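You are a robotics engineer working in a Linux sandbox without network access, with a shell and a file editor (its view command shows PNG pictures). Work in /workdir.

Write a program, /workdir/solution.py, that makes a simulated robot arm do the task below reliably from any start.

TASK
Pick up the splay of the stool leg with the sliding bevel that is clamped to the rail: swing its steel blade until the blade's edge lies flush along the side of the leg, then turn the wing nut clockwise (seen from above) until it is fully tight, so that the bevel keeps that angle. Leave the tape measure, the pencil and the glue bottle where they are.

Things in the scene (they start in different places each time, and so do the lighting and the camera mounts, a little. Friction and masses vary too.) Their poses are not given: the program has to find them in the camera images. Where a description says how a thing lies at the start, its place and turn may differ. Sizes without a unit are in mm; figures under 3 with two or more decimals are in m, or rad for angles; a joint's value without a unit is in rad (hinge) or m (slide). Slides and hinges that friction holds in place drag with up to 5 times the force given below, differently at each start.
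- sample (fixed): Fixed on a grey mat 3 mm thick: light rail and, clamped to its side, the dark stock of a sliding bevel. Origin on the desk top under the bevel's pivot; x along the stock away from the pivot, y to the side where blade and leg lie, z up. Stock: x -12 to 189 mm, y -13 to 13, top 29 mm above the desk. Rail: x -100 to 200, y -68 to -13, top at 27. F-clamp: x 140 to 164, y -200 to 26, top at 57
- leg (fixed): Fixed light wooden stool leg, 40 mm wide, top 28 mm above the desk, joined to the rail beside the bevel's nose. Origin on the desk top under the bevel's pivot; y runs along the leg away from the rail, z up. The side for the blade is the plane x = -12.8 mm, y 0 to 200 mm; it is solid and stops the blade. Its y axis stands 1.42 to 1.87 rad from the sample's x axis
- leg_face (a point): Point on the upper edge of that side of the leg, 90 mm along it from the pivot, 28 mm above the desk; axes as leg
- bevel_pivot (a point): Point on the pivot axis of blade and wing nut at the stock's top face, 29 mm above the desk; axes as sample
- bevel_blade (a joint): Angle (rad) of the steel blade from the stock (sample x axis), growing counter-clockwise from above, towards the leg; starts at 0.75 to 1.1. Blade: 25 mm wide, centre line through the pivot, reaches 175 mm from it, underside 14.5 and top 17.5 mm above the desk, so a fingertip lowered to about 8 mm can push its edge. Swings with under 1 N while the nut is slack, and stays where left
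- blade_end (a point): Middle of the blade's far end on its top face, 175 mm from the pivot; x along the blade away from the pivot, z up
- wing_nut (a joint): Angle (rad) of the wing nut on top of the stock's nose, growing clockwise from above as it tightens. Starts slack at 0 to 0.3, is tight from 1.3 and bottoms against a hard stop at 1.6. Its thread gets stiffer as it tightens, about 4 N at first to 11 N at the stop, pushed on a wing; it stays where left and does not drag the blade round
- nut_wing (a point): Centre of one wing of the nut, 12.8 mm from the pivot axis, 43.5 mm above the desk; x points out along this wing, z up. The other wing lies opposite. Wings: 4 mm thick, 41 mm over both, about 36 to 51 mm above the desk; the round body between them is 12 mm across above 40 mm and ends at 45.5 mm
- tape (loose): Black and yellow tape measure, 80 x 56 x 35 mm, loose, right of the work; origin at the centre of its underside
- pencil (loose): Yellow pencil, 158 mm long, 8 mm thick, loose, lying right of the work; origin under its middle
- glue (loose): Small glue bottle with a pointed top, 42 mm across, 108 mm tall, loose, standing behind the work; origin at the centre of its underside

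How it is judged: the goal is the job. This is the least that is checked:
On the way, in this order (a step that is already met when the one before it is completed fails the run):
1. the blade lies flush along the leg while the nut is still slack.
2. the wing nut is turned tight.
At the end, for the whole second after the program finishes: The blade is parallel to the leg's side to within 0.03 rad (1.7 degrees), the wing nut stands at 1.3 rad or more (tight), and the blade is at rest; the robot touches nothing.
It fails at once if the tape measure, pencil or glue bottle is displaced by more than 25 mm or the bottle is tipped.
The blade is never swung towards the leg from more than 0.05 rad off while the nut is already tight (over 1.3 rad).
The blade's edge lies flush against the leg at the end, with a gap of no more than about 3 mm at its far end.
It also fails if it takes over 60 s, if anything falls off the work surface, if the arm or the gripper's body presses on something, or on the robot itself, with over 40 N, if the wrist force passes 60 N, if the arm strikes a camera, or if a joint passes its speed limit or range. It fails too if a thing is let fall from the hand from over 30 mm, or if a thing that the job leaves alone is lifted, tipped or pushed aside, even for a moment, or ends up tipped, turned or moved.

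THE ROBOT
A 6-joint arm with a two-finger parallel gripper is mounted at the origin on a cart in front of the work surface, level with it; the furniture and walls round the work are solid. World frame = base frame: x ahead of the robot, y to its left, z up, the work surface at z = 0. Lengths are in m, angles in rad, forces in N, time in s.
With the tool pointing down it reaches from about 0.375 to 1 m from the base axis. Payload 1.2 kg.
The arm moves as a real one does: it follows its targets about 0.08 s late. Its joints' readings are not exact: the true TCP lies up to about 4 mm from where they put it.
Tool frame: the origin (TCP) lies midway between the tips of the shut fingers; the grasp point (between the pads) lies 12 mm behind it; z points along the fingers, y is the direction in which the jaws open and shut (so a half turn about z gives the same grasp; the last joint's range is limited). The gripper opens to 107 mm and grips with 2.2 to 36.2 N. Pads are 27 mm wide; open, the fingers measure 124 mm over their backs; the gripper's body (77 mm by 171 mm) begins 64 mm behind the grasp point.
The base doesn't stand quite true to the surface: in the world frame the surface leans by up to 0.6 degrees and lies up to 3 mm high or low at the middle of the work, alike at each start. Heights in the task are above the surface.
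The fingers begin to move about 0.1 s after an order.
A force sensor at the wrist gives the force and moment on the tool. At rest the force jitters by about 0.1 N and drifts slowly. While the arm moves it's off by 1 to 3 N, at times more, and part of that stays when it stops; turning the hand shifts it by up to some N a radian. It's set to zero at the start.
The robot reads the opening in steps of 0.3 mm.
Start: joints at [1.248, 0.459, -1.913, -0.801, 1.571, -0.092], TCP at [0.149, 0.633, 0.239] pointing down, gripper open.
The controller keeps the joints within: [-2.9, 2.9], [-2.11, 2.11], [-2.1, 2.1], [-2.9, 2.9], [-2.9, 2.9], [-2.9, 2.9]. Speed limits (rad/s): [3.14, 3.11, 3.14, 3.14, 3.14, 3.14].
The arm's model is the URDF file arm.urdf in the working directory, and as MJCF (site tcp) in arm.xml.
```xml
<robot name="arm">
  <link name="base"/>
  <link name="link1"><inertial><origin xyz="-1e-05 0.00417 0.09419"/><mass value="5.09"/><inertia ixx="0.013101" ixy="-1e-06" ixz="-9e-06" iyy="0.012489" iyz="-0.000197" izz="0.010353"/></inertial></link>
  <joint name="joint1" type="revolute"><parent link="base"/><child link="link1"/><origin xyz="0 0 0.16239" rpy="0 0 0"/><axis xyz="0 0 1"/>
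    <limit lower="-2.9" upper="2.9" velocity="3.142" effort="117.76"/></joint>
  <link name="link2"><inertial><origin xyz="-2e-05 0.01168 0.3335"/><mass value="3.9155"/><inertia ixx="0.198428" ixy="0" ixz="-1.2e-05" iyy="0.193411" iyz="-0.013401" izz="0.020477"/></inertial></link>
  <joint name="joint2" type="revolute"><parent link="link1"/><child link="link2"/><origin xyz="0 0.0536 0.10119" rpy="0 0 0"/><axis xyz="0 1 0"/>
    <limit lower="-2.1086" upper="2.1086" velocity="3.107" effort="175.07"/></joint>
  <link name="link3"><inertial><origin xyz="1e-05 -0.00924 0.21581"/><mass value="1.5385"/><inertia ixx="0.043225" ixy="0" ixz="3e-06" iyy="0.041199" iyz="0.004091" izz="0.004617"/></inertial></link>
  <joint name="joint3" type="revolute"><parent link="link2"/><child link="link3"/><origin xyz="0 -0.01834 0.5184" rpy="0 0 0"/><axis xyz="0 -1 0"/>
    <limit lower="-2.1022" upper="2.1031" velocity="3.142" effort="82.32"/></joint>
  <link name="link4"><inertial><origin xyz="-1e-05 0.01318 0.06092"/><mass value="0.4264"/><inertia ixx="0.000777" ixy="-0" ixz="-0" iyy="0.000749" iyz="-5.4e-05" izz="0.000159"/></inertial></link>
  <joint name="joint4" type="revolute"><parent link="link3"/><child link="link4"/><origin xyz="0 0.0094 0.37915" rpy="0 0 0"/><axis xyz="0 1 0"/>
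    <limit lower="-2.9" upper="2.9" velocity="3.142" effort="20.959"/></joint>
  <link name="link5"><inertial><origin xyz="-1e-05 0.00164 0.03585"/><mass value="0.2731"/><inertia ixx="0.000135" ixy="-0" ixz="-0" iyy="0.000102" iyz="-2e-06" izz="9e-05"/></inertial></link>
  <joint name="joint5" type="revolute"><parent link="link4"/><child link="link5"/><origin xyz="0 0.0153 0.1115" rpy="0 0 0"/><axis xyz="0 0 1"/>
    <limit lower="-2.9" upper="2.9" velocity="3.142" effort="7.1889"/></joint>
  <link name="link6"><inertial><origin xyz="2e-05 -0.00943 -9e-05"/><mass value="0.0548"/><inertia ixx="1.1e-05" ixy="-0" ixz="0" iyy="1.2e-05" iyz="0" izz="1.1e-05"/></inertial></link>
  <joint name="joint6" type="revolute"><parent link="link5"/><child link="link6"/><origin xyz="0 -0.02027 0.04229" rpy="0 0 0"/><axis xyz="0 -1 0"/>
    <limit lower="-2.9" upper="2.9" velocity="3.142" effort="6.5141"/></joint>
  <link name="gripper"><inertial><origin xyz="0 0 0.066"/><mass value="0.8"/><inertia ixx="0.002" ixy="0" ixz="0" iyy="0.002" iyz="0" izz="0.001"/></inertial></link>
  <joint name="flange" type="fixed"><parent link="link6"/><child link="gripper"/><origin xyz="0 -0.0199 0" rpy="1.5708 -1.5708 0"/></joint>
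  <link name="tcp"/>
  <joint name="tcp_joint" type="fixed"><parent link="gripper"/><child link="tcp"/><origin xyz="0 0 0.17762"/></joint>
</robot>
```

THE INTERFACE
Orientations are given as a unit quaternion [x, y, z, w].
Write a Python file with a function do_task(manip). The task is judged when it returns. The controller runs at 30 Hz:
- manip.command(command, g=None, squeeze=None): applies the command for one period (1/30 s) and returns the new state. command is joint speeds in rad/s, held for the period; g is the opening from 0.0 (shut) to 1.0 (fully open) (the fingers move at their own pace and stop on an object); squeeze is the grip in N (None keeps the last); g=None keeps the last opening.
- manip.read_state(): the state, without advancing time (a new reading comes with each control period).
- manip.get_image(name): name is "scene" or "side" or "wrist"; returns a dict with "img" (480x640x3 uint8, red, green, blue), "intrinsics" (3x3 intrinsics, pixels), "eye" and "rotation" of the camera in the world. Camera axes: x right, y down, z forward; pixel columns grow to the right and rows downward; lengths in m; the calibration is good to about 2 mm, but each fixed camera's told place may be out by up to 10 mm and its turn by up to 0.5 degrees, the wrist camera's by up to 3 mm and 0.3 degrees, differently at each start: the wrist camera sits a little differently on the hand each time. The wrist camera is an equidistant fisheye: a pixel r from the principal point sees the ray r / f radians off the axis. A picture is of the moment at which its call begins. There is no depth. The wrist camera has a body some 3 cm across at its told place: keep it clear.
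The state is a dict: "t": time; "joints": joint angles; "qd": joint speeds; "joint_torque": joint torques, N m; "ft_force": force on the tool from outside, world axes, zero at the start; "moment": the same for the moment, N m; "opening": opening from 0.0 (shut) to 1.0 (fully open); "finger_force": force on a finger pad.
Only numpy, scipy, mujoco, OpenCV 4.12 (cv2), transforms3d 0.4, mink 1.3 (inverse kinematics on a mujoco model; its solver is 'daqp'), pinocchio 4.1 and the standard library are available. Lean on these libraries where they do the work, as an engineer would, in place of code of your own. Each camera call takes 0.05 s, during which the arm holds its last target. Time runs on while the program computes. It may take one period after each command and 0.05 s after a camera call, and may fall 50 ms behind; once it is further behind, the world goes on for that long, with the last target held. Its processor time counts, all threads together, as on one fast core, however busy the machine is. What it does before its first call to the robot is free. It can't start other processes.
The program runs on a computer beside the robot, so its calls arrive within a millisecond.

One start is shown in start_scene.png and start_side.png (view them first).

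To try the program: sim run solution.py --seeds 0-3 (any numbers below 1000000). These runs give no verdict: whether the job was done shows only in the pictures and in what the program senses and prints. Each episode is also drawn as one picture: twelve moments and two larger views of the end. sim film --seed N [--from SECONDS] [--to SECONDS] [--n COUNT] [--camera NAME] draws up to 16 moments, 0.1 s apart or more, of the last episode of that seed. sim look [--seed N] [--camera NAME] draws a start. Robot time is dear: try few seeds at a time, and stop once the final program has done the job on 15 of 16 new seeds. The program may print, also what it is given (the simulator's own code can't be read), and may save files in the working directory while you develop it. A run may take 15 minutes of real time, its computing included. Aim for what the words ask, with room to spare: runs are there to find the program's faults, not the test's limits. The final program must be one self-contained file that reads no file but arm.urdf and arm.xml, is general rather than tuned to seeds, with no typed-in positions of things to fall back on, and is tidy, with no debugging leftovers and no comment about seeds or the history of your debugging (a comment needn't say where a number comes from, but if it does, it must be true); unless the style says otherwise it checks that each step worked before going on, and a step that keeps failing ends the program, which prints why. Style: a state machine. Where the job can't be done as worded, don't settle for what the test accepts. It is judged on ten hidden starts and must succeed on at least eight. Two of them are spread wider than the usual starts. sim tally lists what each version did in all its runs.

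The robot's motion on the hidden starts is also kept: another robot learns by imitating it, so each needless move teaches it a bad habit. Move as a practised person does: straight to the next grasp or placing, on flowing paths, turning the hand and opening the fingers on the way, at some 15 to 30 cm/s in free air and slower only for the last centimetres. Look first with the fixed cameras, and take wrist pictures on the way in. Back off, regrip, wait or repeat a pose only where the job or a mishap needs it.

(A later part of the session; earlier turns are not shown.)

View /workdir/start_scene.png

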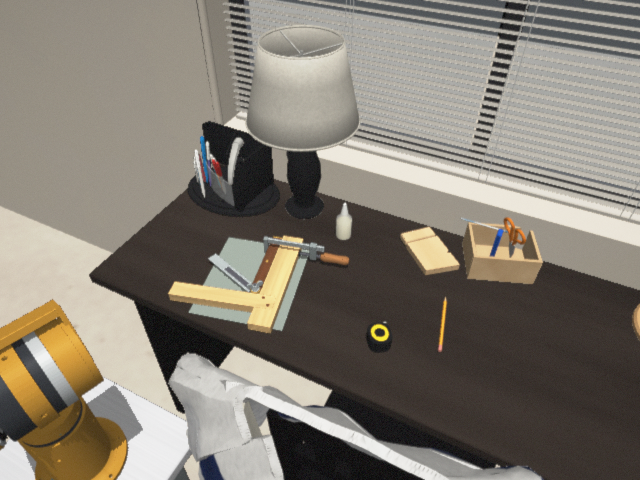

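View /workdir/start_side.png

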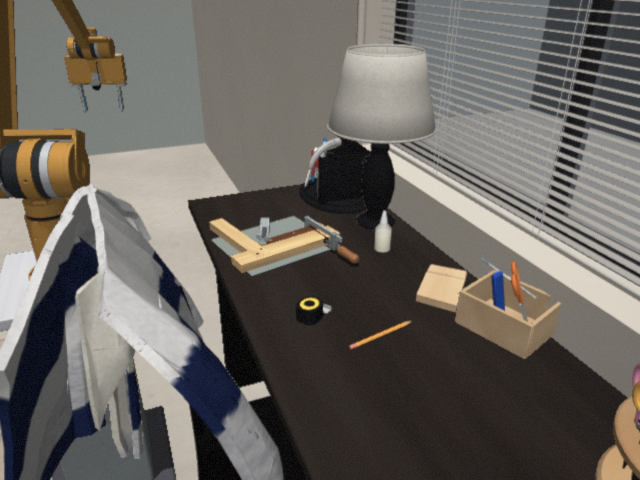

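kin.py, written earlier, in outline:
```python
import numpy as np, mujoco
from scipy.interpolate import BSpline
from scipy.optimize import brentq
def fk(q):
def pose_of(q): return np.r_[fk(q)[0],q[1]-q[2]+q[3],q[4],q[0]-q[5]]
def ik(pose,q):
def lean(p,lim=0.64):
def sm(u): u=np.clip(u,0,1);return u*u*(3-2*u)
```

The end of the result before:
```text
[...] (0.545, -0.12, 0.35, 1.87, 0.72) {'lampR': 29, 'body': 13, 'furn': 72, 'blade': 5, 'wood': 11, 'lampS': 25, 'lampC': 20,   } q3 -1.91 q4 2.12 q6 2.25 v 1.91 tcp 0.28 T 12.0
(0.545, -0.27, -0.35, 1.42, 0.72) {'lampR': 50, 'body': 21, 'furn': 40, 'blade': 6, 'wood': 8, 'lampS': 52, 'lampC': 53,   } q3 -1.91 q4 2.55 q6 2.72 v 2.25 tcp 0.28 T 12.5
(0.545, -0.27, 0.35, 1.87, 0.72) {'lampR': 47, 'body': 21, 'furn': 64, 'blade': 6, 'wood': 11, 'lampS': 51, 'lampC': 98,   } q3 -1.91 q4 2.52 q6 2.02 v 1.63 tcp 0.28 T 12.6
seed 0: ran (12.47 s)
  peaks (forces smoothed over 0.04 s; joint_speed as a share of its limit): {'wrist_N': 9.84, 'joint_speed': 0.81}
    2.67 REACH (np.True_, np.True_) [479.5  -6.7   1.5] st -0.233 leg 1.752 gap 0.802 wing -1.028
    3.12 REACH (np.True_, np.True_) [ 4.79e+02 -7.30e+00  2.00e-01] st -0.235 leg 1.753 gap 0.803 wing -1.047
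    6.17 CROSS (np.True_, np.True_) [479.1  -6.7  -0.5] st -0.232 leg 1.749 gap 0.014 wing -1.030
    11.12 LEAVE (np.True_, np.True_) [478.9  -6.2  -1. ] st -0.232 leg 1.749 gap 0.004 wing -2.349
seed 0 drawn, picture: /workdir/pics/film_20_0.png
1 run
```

```bash
cd /workdir; cat > lg.py <<'E'
import pickle,sys,numpy as np
from kin import fk
np.set_printoptions(precision=1,suppress=True,linewidth=200,floatmode='fixed')
d=pickle.load(open('data/run%s.pkl'%sys.argv[1],'rb'));t0=float(sys.argv[2]);t1=float(sys.argv[3]);k=int(sys.argv[4]) if len(sys.argv)>4 else 1
o=d['works'][-1]['origin']
for l in d['log'][::k]:
    if t0<=l['t']<=t1:
        p,R=fk(l['joints']);pt=fk(l['tgt'])[0]
        print('%.2f %-5s'%(l['t'],l['st'][:5]),(p-o)*1e3,'err',(pt-p)*1e3,'F',l['ft_force'],'Mz %.3f'%l['moment'][2],'h %.3f e6 %.3f'%(np.arctan2(R[1,0],R[0,0]),l['tgt'][5]-l['joints'][5]),'op %.1f ff %.1f'%(l['opening']*107,l['finger_force']))
E
python lg.py 0 3.2 11 2
```

View /workdir/pics/film_20_0.png

```text
3.23 REACH [78.4 94.6 94.1] err [ 4.4 -9.6 -7.7] F [-5.2 -4.4 -0.7] Mz -0.059 h -3.092 e6 -0.021 op 0.6 ff 0.0
3.30 REACH [84.4 84.4 88.4] err [  3.5 -11.4  -9.2] F [-4.6 -5.1 -1.6] Mz -0.088 h -3.088 e6 -0.021 op 0.6 ff 0.0
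3.37 REACH [89.3 72.4 81.4] err [ 2.4 -8.9 -8.9] F [-5.1 -6.2 -1.7] Mz -0.106 h -3.087 e6 -0.017 op 0.6 ff 0.0
3.43 REACH [92.8 62.4 74.5] err [ 1.3 -5.8 -7.9] F [-4.9 -5.2 -0.8] Mz -0.120 h -3.087 e6 -0.013 op 0.6 ff 0.0
3.50 REACH [95.2 55.0 68.4] err [ 0.4 -3.1 -6.4] F [-4.3 -4.9 -2.5] Mz -0.108 h -3.086 e6 -0.009 op 0.6 ff 0.0
3.57 REACH [96.6 50.4 63.2] err [ 0.0 -1.9 -5.4] F [-4.8 -6.0 -1.9] Mz -0.115 h -3.085 e6 -0.006 op 0.6 ff 0.0
3.63 REACH [97.6 47.5 58.8] err [-0.1 -1.9 -5.4] F [-5.5 -5.1 -2.7] Mz -0.105 h -3.083 e6 -0.005 op 0.6 ff 0.0
3.70 REACH [98.4 45.1 54.4] err [-0.3 -2.1 -5.6] F [-4.9 -5.2 -1.4] Mz -0.109 h -3.081 e6 -0.004 op 0.6 ff 0.0
3.77 REACH [99.0 43.0 49.6] err [-0.4 -2.0 -5.8] F [-4.7 -5.1 -1.4] Mz -0.105 h -3.080 e6 -0.004 op 0.6 ff 0.0
3.83 REACH [99.4 41.1 44.5] err [-0.4 -1.6 -5.8] F [-4.4 -5.2 -1.3] Mz -0.111 h -3.079 e6 -0.003 op 0.6 ff 0.0
3.90 REACH [99.6 39.6 39.2] err [-0.4 -1.2 -5.7] F [-4.6 -5.4 -2.4] Mz -0.092 h -3.079 e6 -0.002 op 0.6 ff 0.0
3.97 REACH [99.7 38.5 33.8] err [-0.5 -0.9 -5.6] F [-5.1 -5.0 -2.0] Mz -0.112 h -3.079 e6 -0.001 op 0.6 ff 0.0
4.03 REACH [99.8 37.8 28.4] err [-0.5 -0.6 -5.5] F [-5.4 -4.7 -1.2] Mz -0.114 h -3.079 e6 -0.001 op 0.6 ff 0.0
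4.10 REACH [99.8 37.4 23.0] err [-0.5 -0.3 -5.0] F [-4.6 -5.3 -1.7] Mz -0.109 h -3.079 e6 -0.000 op 0.6 ff 0.0
4.17 REACH [99.7 37.2 18.1] err [-0.4 -0.2 -2.8] F [-5.0 -5.7 -2.0] Mz -0.113 h -3.079 e6 -0.000 op 0.6 ff 0.0
4.23 SWING [99.4 37.2 15.0] err [-0.5 -0.0  0.0] F [-4.7 -5.3 -2.1] Mz -0.109 h -3.079 e6 -0.000 op 0.6 ff 0.0
4.30 SWING [98.8 37.3 14.3] err [-1.4  2.1  0.6] F [-4.5 -5.3 -1.8] Mz -0.104 h -3.078 e6 -0.000 op 0.6 ff 0.0
4.37 SWING [97.2 38.9 14.8] err [-2.4  5.2 -0.1] F [-5.2 -5.3 -2.1] Mz -0.122 h -3.076 e6 -0.000 op 0.6 ff 0.0
4.43 SWING [95.1 43.3 15.5] err [-4.0  7.4 -1.0] F [-5.3 -5.3 -1.7] Mz -0.121 h -3.068 e6 -0.001 op 0.6 ff 0.0
4.50 SWING [91.8 49.7 15.6] err [-5.0  7.8 -1.3] F [-4.4 -6.1 -2.0] Mz -0.168 h -3.057 e6 -0.001 op 0.6 ff 0.5
4.57 SWING [87.3 56.9 15.2] err [-5.4  6.9 -1.2] F [-4.2 -6.0 -1.7] Mz -0.174 h -3.045 e6 -0.001 op 0.6 ff 0.5
4.63 SWING [82.4 63.7 14.8] err [-5.8  6.1 -1.1] F [-4.0 -6.0 -1.4] Mz -0.146 h -3.033 e6 -0.001 op 0.6 ff 0.5
4.70 SWING [77.1 69.9 14.4] err [-6.2  5.5 -1.0] F [-4.9 -7.1 -0.9] Mz -0.144 h -3.021 e6 -0.001 op 0.6 ff 0.5
4.77 SWING [71.4 75.6 14.0] err [-6.6  5.0 -1.0] F [-5.4 -7.5 -0.9] Mz -0.135 h -3.011 e6 -0.001 op 0.6 ff 0.4
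4.83 SWING [65.3 80.8 13.7] err [-7.0  4.4 -1.0] F [-4.4 -6.5 -1.4] Mz -0.132 h -3.001 e6 -0.001 op 0.6 ff 0.4
4.90 SWING [58.8 85.5 13.3] err [-7.4  3.9 -1.0] F [-3.9 -6.8 -0.5] Mz -0.113 h -2.992 e6 -0.001 op 0.6 ff 0.4
4.97 SWING [52.0 89.7 12.9] err [-6.9  2.9 -1.0] F [-4.1 -6.2 -0.2] Mz -0.093 h -2.983 e6 -0.001 op 0.6 ff 0.4
5.03 SWING [45.9 92.9 12.3] err [-4.8  1.4 -0.6] F [-4.4 -6.3 -0.8] Mz -0.079 h -2.976 e6 -0.001 op 0.6 ff 0.4
5.10 SWING [41.6 94.9 11.6] err [-2.4  0.2 -0.1] F [-5.3 -5.8 -0.8] Mz -0.069 h -2.971 e6 -0.000 op 0.6 ff 0.4
5.17 SWING [39.5 95.6 11.3] err [-1.6 -0.1  0.1] F [-5.0 -6.9 -0.6] Mz -0.075 h -2.969 e6 -0.000 op 0.6 ff 0.4
5.23 SWING [38.4 95.9 11.5] err [-1.7  0.1 -0.2] F [-4.3 -6.2 -1.0] Mz -0.076 h -2.969 e6 -0.000 op 0.6 ff 0.4
5.30 SWING [37.4 96.1 11.8] err [-2.0  0.3 -0.5] F [-4.0 -5.7 -1.4] Mz -0.074 h -2.968 e6 -0.000 op 0.6 ff 0.4
5.37 SWING [36.1 96.5 11.8] err [-2.0  0.4 -0.6] F [-4.2 -5.8 -1.0] Mz -0.074 h -2.967 e6 -0.000 op 0.6 ff 0.4
5.43 SWING [34.8 96.8 11.7] err [-1.9  0.5 -0.6] F [-4.5 -5.9 -1.0] Mz -0.084 h -2.966 e6 -0.000 op 0.6 ff 0.4
5.50 SWING [33.5 97.2 11.6] err [-1.8  0.5 -0.6] F [-4.9 -6.5 -0.5] Mz -0.075 h -2.965 e6 -0.000 op 0.6 ff 0.4
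5.57 SWING [32.2 97.6 11.5] err [-1.8  0.5 -0.5] F [-3.7 -7.1  0.2] Mz -0.078 h -2.964 e6 -0.000 op 0.6 ff 1.1
5.63 SWING [32.0 97.6 11.4] err [-2.9  0.8 -0.5] F [-0.2 -8.1  1.0] Mz -0.116 h -2.963 e6 -0.000 op 0.6 ff 2.7
5.70 SWING [31.9 97.7 11.4] err [-4.1  1.1 -0.6] F [ 2.6 -9.1  1.0] Mz -0.128 h -2.962 e6 -0.000 op 0.6 ff 4.1
5.77 CROSS [31.8 97.7 11.3] err [-3.5  1.1  0.7] F [ 4.2 -9.8  1.0] Mz -0.136 h -2.962 e6 -0.000 op 0.6 ff 4.8
5.83 CROSS [31.9 97.7 11.7] err [-2.2  0.9  4.0] F [ 2.2 -9.5 -4.5] Mz -0.128 h -2.961 e6 -0.000 op 0.6 ff 3.5
5.90 CROSS [31.9 98.2 14.1] err [-0.6  0.1  8.0] F [-1.3 -6.9 -3.9] Mz -0.090 h -2.961 e6 -0.001 op 0.6 ff 1.7
5.97 CROSS [31.2 98.4 20.2] err [ 1.1 -1.1 10.9] F [-4.3 -5.5 -0.1] Mz -0.064 h -2.960 e6 -0.002 op 0.6 ff 0.0
6.03 CROSS [31.2 97.9 29.9] err [ 0.9 -3.5 12.7] F [-5.1 -5.1 -0.8] Mz -0.060 h -2.959 e6 -0.005 op 0.6 ff 0.0
6.10 CROSS [31.4 95.1 42.3] err [-1.2 -7.2 11.7] F [-4.7 -4.2 -0.1] Mz -0.055 h -2.957 e6 -0.011 op 0.6 ff 0.0
6.17 CROSS [30.3 89.1 54.9] err [ -3.1 -10.0   6.3] F [-6.0 -5.5  1.0] Mz -0.069 h -2.944 e6 -0.078 op 0.6 ff 0.0
6.28 CROSS [28.4 78.1 65.3] err [-3.6 -6.2 -1.0] F [-6.2 -5.7 -0.0] Mz -0.074 h -2.860 e6 -0.110 op 0.6 ff 0.0
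6.35 CROSS [25.8 72.5 66.7] err [-3.1 -6.8 -0.7] F [-5.6 -6.6  0.6] Mz -0.070 h -2.754 e6 -0.131 op 2.8 ff 0.0
6.42 CROSS [23.3 66.2 67.8] err [-2.6 -6.3 -0.7] F [-6.1 -6.4 -1.1] Mz -0.071 h -2.633 e6 -0.136 op 13.6 ff 0.0
6.48 CROSS [21.3 60.3 68.6] err [-2.4 -5.8 -0.9] F [-5.5 -7.9 -0.3] Mz -0.077 h -2.508 e6 -0.136 op 26.0 ff 0.0
6.55 CROSS [19.5 54.8 69.4] err [-2.4 -5.5 -1.1] F [-5.4 -8.9 -0.6] Mz -0.072 h -2.382 e6 -0.136 op 30.5 ff 0.0
6.62 CROSS [17.8 49.5 70.1] err [-2.4 -5.4 -1.6] F [-3.8 -7.7 -0.2] Mz -0.074 h -2.255 e6 -0.136 op 31.7 ff 0.0
6.68 CROSS [16.2 44.3 70.7] err [-2.5 -5.3 -2.2] F [-1.3 -8.7  0.8] Mz -0.076 h -2.128 e6 -0.136 op 31.9 ff 0.0
6.75 CROSS [14.5 39.3 70.9] err [-2.6 -5.2 -2.5] F [-2.4 -9.0  0.3] Mz -0.081 h -2.001 e6 -0.136 op 31.9 ff 0.0
6.82 CROSS [12.8 34.3 70.8] err [-2.6 -5.2 -2.7] F [-1.6 -9.3 -0.2] Mz -0.079 h -1.874 e6 -0.137 op 32.2 ff 0.0
6.88 CROSS [11.2 29.3 70.5] err [-2.6 -5.2 -2.8] F [-0.7 -8.9  1.6] Mz -0.080 h -1.746 e6 -0.136 op 32.2 ff 0.0
6.95 CROSS [ 9.5 24.4 70.1] err [-2.6 -5.2 -2.9] F [-1.1 -8.8  0.8] Mz -0.077 h -1.619 e6 -0.136 op 32.2 ff 0.0
7.02 CROSS [ 7.8 19.4 69.2] err [-2.7 -5.5 -3.1] F [-0.2 -9.0  0.5] Mz -0.076 h -1.492 e6 -0.137 op 32.2 ff 0.0
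7.08 CROSS [ 5.7 14.2 68.1] err [-2.5 -5.9 -4.0] F [ 0.6 -8.6  0.7] Mz -0.072 h -1.369 e6 -0.111 op 32.2 ff 0.0
7.15 CROSS [ 3.9  8.7 66.4] err [-2.1 -4.4 -5.3] F [ 1.0 -8.1  1.3] Mz -0.061 h -1.289 e6 -0.037 op 32.2 ff 0.0
7.22 CROSS [ 2.6  4.4 63.9] err [-1.5 -2.2 -6.1] F [ 0.3 -8.6  0.1] Mz -0.075 h -1.267 e6 -0.011 op 32.2 ff 0.0
7.28 CROSS [ 2.0  2.0 60.3] err [-1.3 -1.1 -6.2] F [ 0.9 -8.9  0.1] Mz -0.081 h -1.263 e6 -0.004 op 32.2 ff 0.0
7.35 CROSS [ 1.5  0.8 56.0] err [-1.1 -0.7 -5.8] F [ 1.3 -8.7  0.7] Mz -0.081 h -1.262 e6 -0.002 op 32.2 ff 0.0
7.42 CROSS [ 1.1  0.2 51.4] err [-0.8 -0.5 -5.2] F [ 0.1 -8.5  0.2] Mz -0.090 h -1.262 e6 -0.001 op 32.2 ff 0.0
7.48 CROSS [ 0.8 -0.0 46.9] err [-0.6 -0.4 -4.6] F [ 0.8 -8.3 -0.1] Mz -0.085 h -1.261 e6 -0.000 op 32.2 ff 0.0
7.55 CROSS [ 0.6 -0.2 42.7] err [-0.4 -0.3 -2.9] F [ 1.2 -8.5 -0.1] Mz -0.085 h -1.261 e6 -0.000 op 32.2 ff 0.0
7.62 GRIP  [ 0.4 -0.2 39.7] err [-0.1 -0.3 -0.3] F [ 0.7 -8.6 -0.5] Mz -0.093 h -1.261 e6 -0.000 op 32.2 ff 0.0
7.68 GRIP  [ 0.2 -0.2 39.0] err [-0.0 -0.3  0.5] F [ 0.6 -8.7 -0.1] Mz -0.083 h -1.261 e6 -0.000 op 32.2 ff 0.0
7.75 GRIP  [ 0.2 -0.3 39.0] err [-0.0 -0.2  0.4] F [ 0.7 -8.6 -0.0] Mz -0.079 h -1.261 e6 -0.000 op 24.9 ff 0.0
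7.82 GRIP  [ 0.2 -0.4 39.2] err [ 0.0 -0.1  0.3] F [-3.8 -8.6 -4.4] Mz -0.087 h -1.261 e6 -0.000 op 12.7 ff 3.6
7.88 GRIP  [-1.0 -0.8 39.1] err [1.2 0.3 0.3] F [ -3.2 -10.1  -0.5] Mz -0.098 h -1.262 e6 -0.000 op 9.3 ff 34.0
7.95 GRIP  [-1.0 -0.8 39.1] err [1.2 0.3 0.3] F [-3.8 -9.5 -2.6] Mz -0.108 h -1.262 e6 -0.000 op 9.3 ff 33.7
8.02 GRIP  [-1.0 -0.8 39.1] err [1.2 0.3 0.3] F [-4.2 -9.6 -3.3] Mz -0.098 h -1.262 e6 -0.000 op 9.3 ff 33.6
8.08 GRIP  [-1.0 -0.8 39.2] err [1.1 0.3 0.3] F [-4.5 -9.4 -4.3] Mz -0.084 h -1.262 e6 -0.000 op 9.3 ff 33.4
8.15 TIGHT [-1.0 -0.8 39.2] err [1.1 0.3 0.3] F [-5.5 -9.7 -4.2] Mz -0.055 h -1.273 e6 0.039 op 9.3 ff 33.4
8.22 TIGHT [-1.0 -0.8 39.2] err [1.0 0.3 0.3] F [-6.3 -9.6 -4.0] Mz 0.007 h -1.313 e6 0.048 op 9.3 ff 33.4
8.28 TIGHT [-1.0 -0.8 39.2] err [1.0 0.3 0.3] F [-6.4 -9.7 -4.7] Mz 0.018 h -1.361 e6 0.050 op 9.3 ff 33.4
8.35 TIGHT [-1.1 -0.8 39.2] err [1.0 0.3 0.3] F [ -7.1 -10.5  -3.6] Mz 0.015 h -1.411 e6 0.051 op 9.3 ff 33.4
8.42 TIGHT [-1.1 -0.8 39.2] err [0.9 0.3 0.3] F [-6.8 -9.7 -4.1] Mz 0.017 h -1.461 e6 0.051 op 9.3 ff 33.4
8.48 TIGHT [-1.2 -0.8 39.2] err [0.9 0.3 0.3] F [-6.9 -9.8 -3.9] Mz 0.015 h -1.511 e6 0.051 op 9.3 ff 33.4
8.55 TIGHT [-1.2 -0.8 39.2] err [0.8 0.3 0.3] F [-6.7 -9.9 -4.7] Mz 0.015 h -1.561 e6 0.051 op 9.3 ff 33.4
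8.62 TIGHT [-1.2 -0.8 39.2] err [0.8 0.3 0.3] F [ -6.8 -10.5  -4.8] Mz 0.014 h -1.611 e6 0.051 op 9.3 ff 33.4
8.68 TIGHT [-1.3 -0.8 39.2] err [0.7 0.2 0.3] F [-7.0 -9.9 -4.9] Mz 0.029 h -1.661 e6 0.051 op 9.3 ff 33.4
8.75 TIGHT [-1.3 -0.8 39.2] err [0.7 0.2 0.3] F [-6.5 -9.2 -4.3] Mz 0.020 h -1.711 e6 0.051 op 9.3 ff 33.4
8.82 TIGHT [-1.3 -0.8 39.2] err [0.6 0.2 0.3] F [-7.3 -9.0 -5.2] Mz 0.018 h -1.761 e6 0.051 op 9.3 ff 33.4
8.88 TIGHT [-1.4 -0.8 39.2] err [0.6 0.2 0.3] F [-7.5 -9.2 -4.8] Mz 0.029 h -1.811 e6 0.051 op 9.3 ff 33.4
8.95 TIGHT [-1.4 -0.8 39.2] err [0.5 0.2 0.3] F [-8.5 -9.6 -4.6] Mz 0.034 h -1.861 e6 0.051 op 9.3 ff 33.4
9.02 TIGHT [-1.5 -0.8 39.2] err [0.4 0.1 0.3] F [-7.5 -9.1 -3.9] Mz 0.037 h -1.911 e6 0.051 op 9.3 ff 33.4
9.08 TIGHT [-1.5 -0.8 39.2] err [0.4 0.1 0.3] F [-8.2 -9.3 -3.9] Mz 0.040 h -1.961 e6 0.051 op 9.3 ff 33.4
9.15 TIGHT [-1.5 -0.8 39.2] err [0.3 0.1 0.3] F [-7.1 -8.7 -4.1] Mz 0.040 h -2.011 e6 0.051 op 9.3 ff 33.4
9.22 TIGHT [-1.6 -0.7 39.2] err [0.3 0.1 0.3] F [-7.8 -9.2 -4.7] Mz 0.045 h -2.061 e6 0.051 op 9.3 ff 33.4
9.28 TIGHT [-1.6 -0.7 39.2] err [0.2 0.1 0.3] F [-7.3 -8.4 -4.3] Mz 0.044 h -2.111 e6 0.051 op 9.3 ff 33.4
9.35 TIGHT [-1.6 -0.7 39.2] err [0.1 0.0 0.3] F [-7.2 -8.2 -4.4] Mz 0.041 h -2.161 e6 0.051 op 9.3 ff 33.4
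9.42 TIGHT [-1.6 -0.7 39.2] err [0.0 0.0 0.3] F [-7.6 -8.0 -3.9] Mz 0.062 h -2.211 e6 0.051 op 9.3 ff 33.4
9.48 TIGHT [-1.7 -0.7 39.2] err [-0.0  0.0  0.3] F [-7.8 -7.9 -3.8] Mz 0.061 h -2.261 e6 0.051 op 9.3 ff 33.4
9.55 TIGHT [-1.7 -0.6 39.2] err [-0.1  0.0  0.3] F [-7.3 -7.5 -4.6] Mz 0.056 h -2.310 e6 0.051 op 9.3 ff 33.4
9.62 TIGHT [-1.7 -0.6 39.2] err [-0.2 -0.0  0.3] F [-6.7 -7.3 -3.9] Mz 0.055 h -2.361 e6 0.051 op 9.3 ff 33.4
9.68 TIGHT [-1.8 -0.6 39.2] err [-0.2 -0.0  0.3] F [-7.1 -7.3 -4.0] Mz 0.046 h -2.410 e6 0.051 op 9.3 ff 33.4
9.75 TIGHT [-1.8 -0.6 39.2] err [-0.3 -0.0  0.3] F [-7.6 -7.2 -4.2] Mz 0.059 h -2.460 e6 0.051 op 9.3 ff 33.4
9.82 TIGHT [-1.8 -0.5 39.1] err [-0.3 -0.0  0.3] F [-7.2 -6.5 -4.6] Mz 0.064 h -2.510 e6 0.051 op 9.3 ff 33.4
9.88 TIGHT [-1.8 -0.5 39.2] err [-0.4 -0.0  0.3] F [-7.6 -6.5 -4.4] Mz 0.061 h -2.560 e6 0.051 op 9.3 ff 33.4
9.95 TIGHT [-1.8 -0.5 39.2] err [-0.5 -0.0  0.3] F [-7.6 -5.6 -4.3] Mz 0.070 h -2.610 e6 0.051 op 9.3 ff 33.4
10.02 TIGHT [-1.9 -0.5 39.2] err [-0.6 -0.0  0.3] F [-7.5 -5.0 -4.6] Mz 0.138 h -2.660 e6 0.051 op 9.3 ff 33.5
10.08 TIGHT [-1.8 -0.4 39.2] err [-0.7 -0.0  0.3] F [-6.5 -4.9 -3.7] Mz 0.224 h -2.710 e6 0.051 op 9.3 ff 33.6
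10.15 TIGHT [-1.8 -0.4 39.3] err [-0.8 -0.0  0.2] F [-6.2 -4.3 -3.8] Mz 0.263 h -2.760 e6 0.052 op 9.0 ff 33.7
10.22 TIGHT [-1.9 -0.4 39.3] err [-0.8  0.0  0.2] F [-7.3 -4.5 -2.9] Mz 0.287 h -2.810 e6 0.052 op 9.0 ff 33.8
10.28 TIGHT [-1.9 -0.4 39.4] err [-1.0  0.1  0.1] F [-7.0 -5.3 -2.7] Mz 0.516 h -2.859 e6 0.053 op 9.3 ff 36.1
10.35 TIGHT [-1.9 -0.4 39.4] err [-1.0  0.1  0.1] F [-6.4 -5.9 -3.2] Mz 0.902 h -2.907 e6 0.054 op 9.9 ff 41.8
10.42 LEAVE [-1.8 -0.4 39.4] err [-1.1  0.1  0.1] F [-6.4 -5.1 -2.6] Mz 1.209 h -2.944 e6 0.018 op 10.5 ff 47.3
10.48 LEAVE [-1.8 -0.4 39.4] err [-1.2  0.1  0.1] F [-5.7 -5.2 -0.6] Mz -0.004 h -2.959 e6 0.003 op 13.0 ff 1.6
10.55 LEAVE [-1.7 -0.5 39.6] err [-1.2  0.2 -0.1] F [-5.0 -5.3  0.0] Mz -0.034 h -2.962 e6 -0.000 op 23.5 ff 0.0
10.62 LEAVE [-1.7 -0.5 39.8] err [-1.2  0.2  0.0] F [-5.2 -5.5  0.1] Mz -0.049 h -2.962 e6 -0.000 op 30.0 ff 0.0
10.68 LEAVE [-1.9 -0.4 40.2] err [-1.0  0.2  2.1] F [-4.9 -5.4  0.1] Mz -0.047 h -2.962 e6 -0.000 op 31.7 ff 0.0
10.75 LEAVE [-2.3 -0.4 42.2] err [-0.6  0.1  5.0] F [-5.5 -5.9 -0.1] Mz -0.031 h -2.962 e6 -0.000 op 31.9 ff 0.0
10.82 LEAVE [-2.7 -0.4 47.0] err [-0.2  0.1  7.8] F [-5.7 -6.3 -0.7] Mz -0.045 h -2.962 e6 -0.000 op 31.9 ff 0.0
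10.88 LEAVE [-2.8 -0.3 54.7] err [-0.1  0.1  9.5] F [-5.3 -5.8 -0.0] Mz -0.042 h -2.962 e6 -0.000 op 32.2 ff 0.0
10.95 LEAVE [-2.9 -0.3 64.2] err [-0.1  0.1  7.4] F [-4.6 -6.1  0.0] Mz -0.047 h -2.962 e6 -0.000 op 32.2 ff 0.0
```

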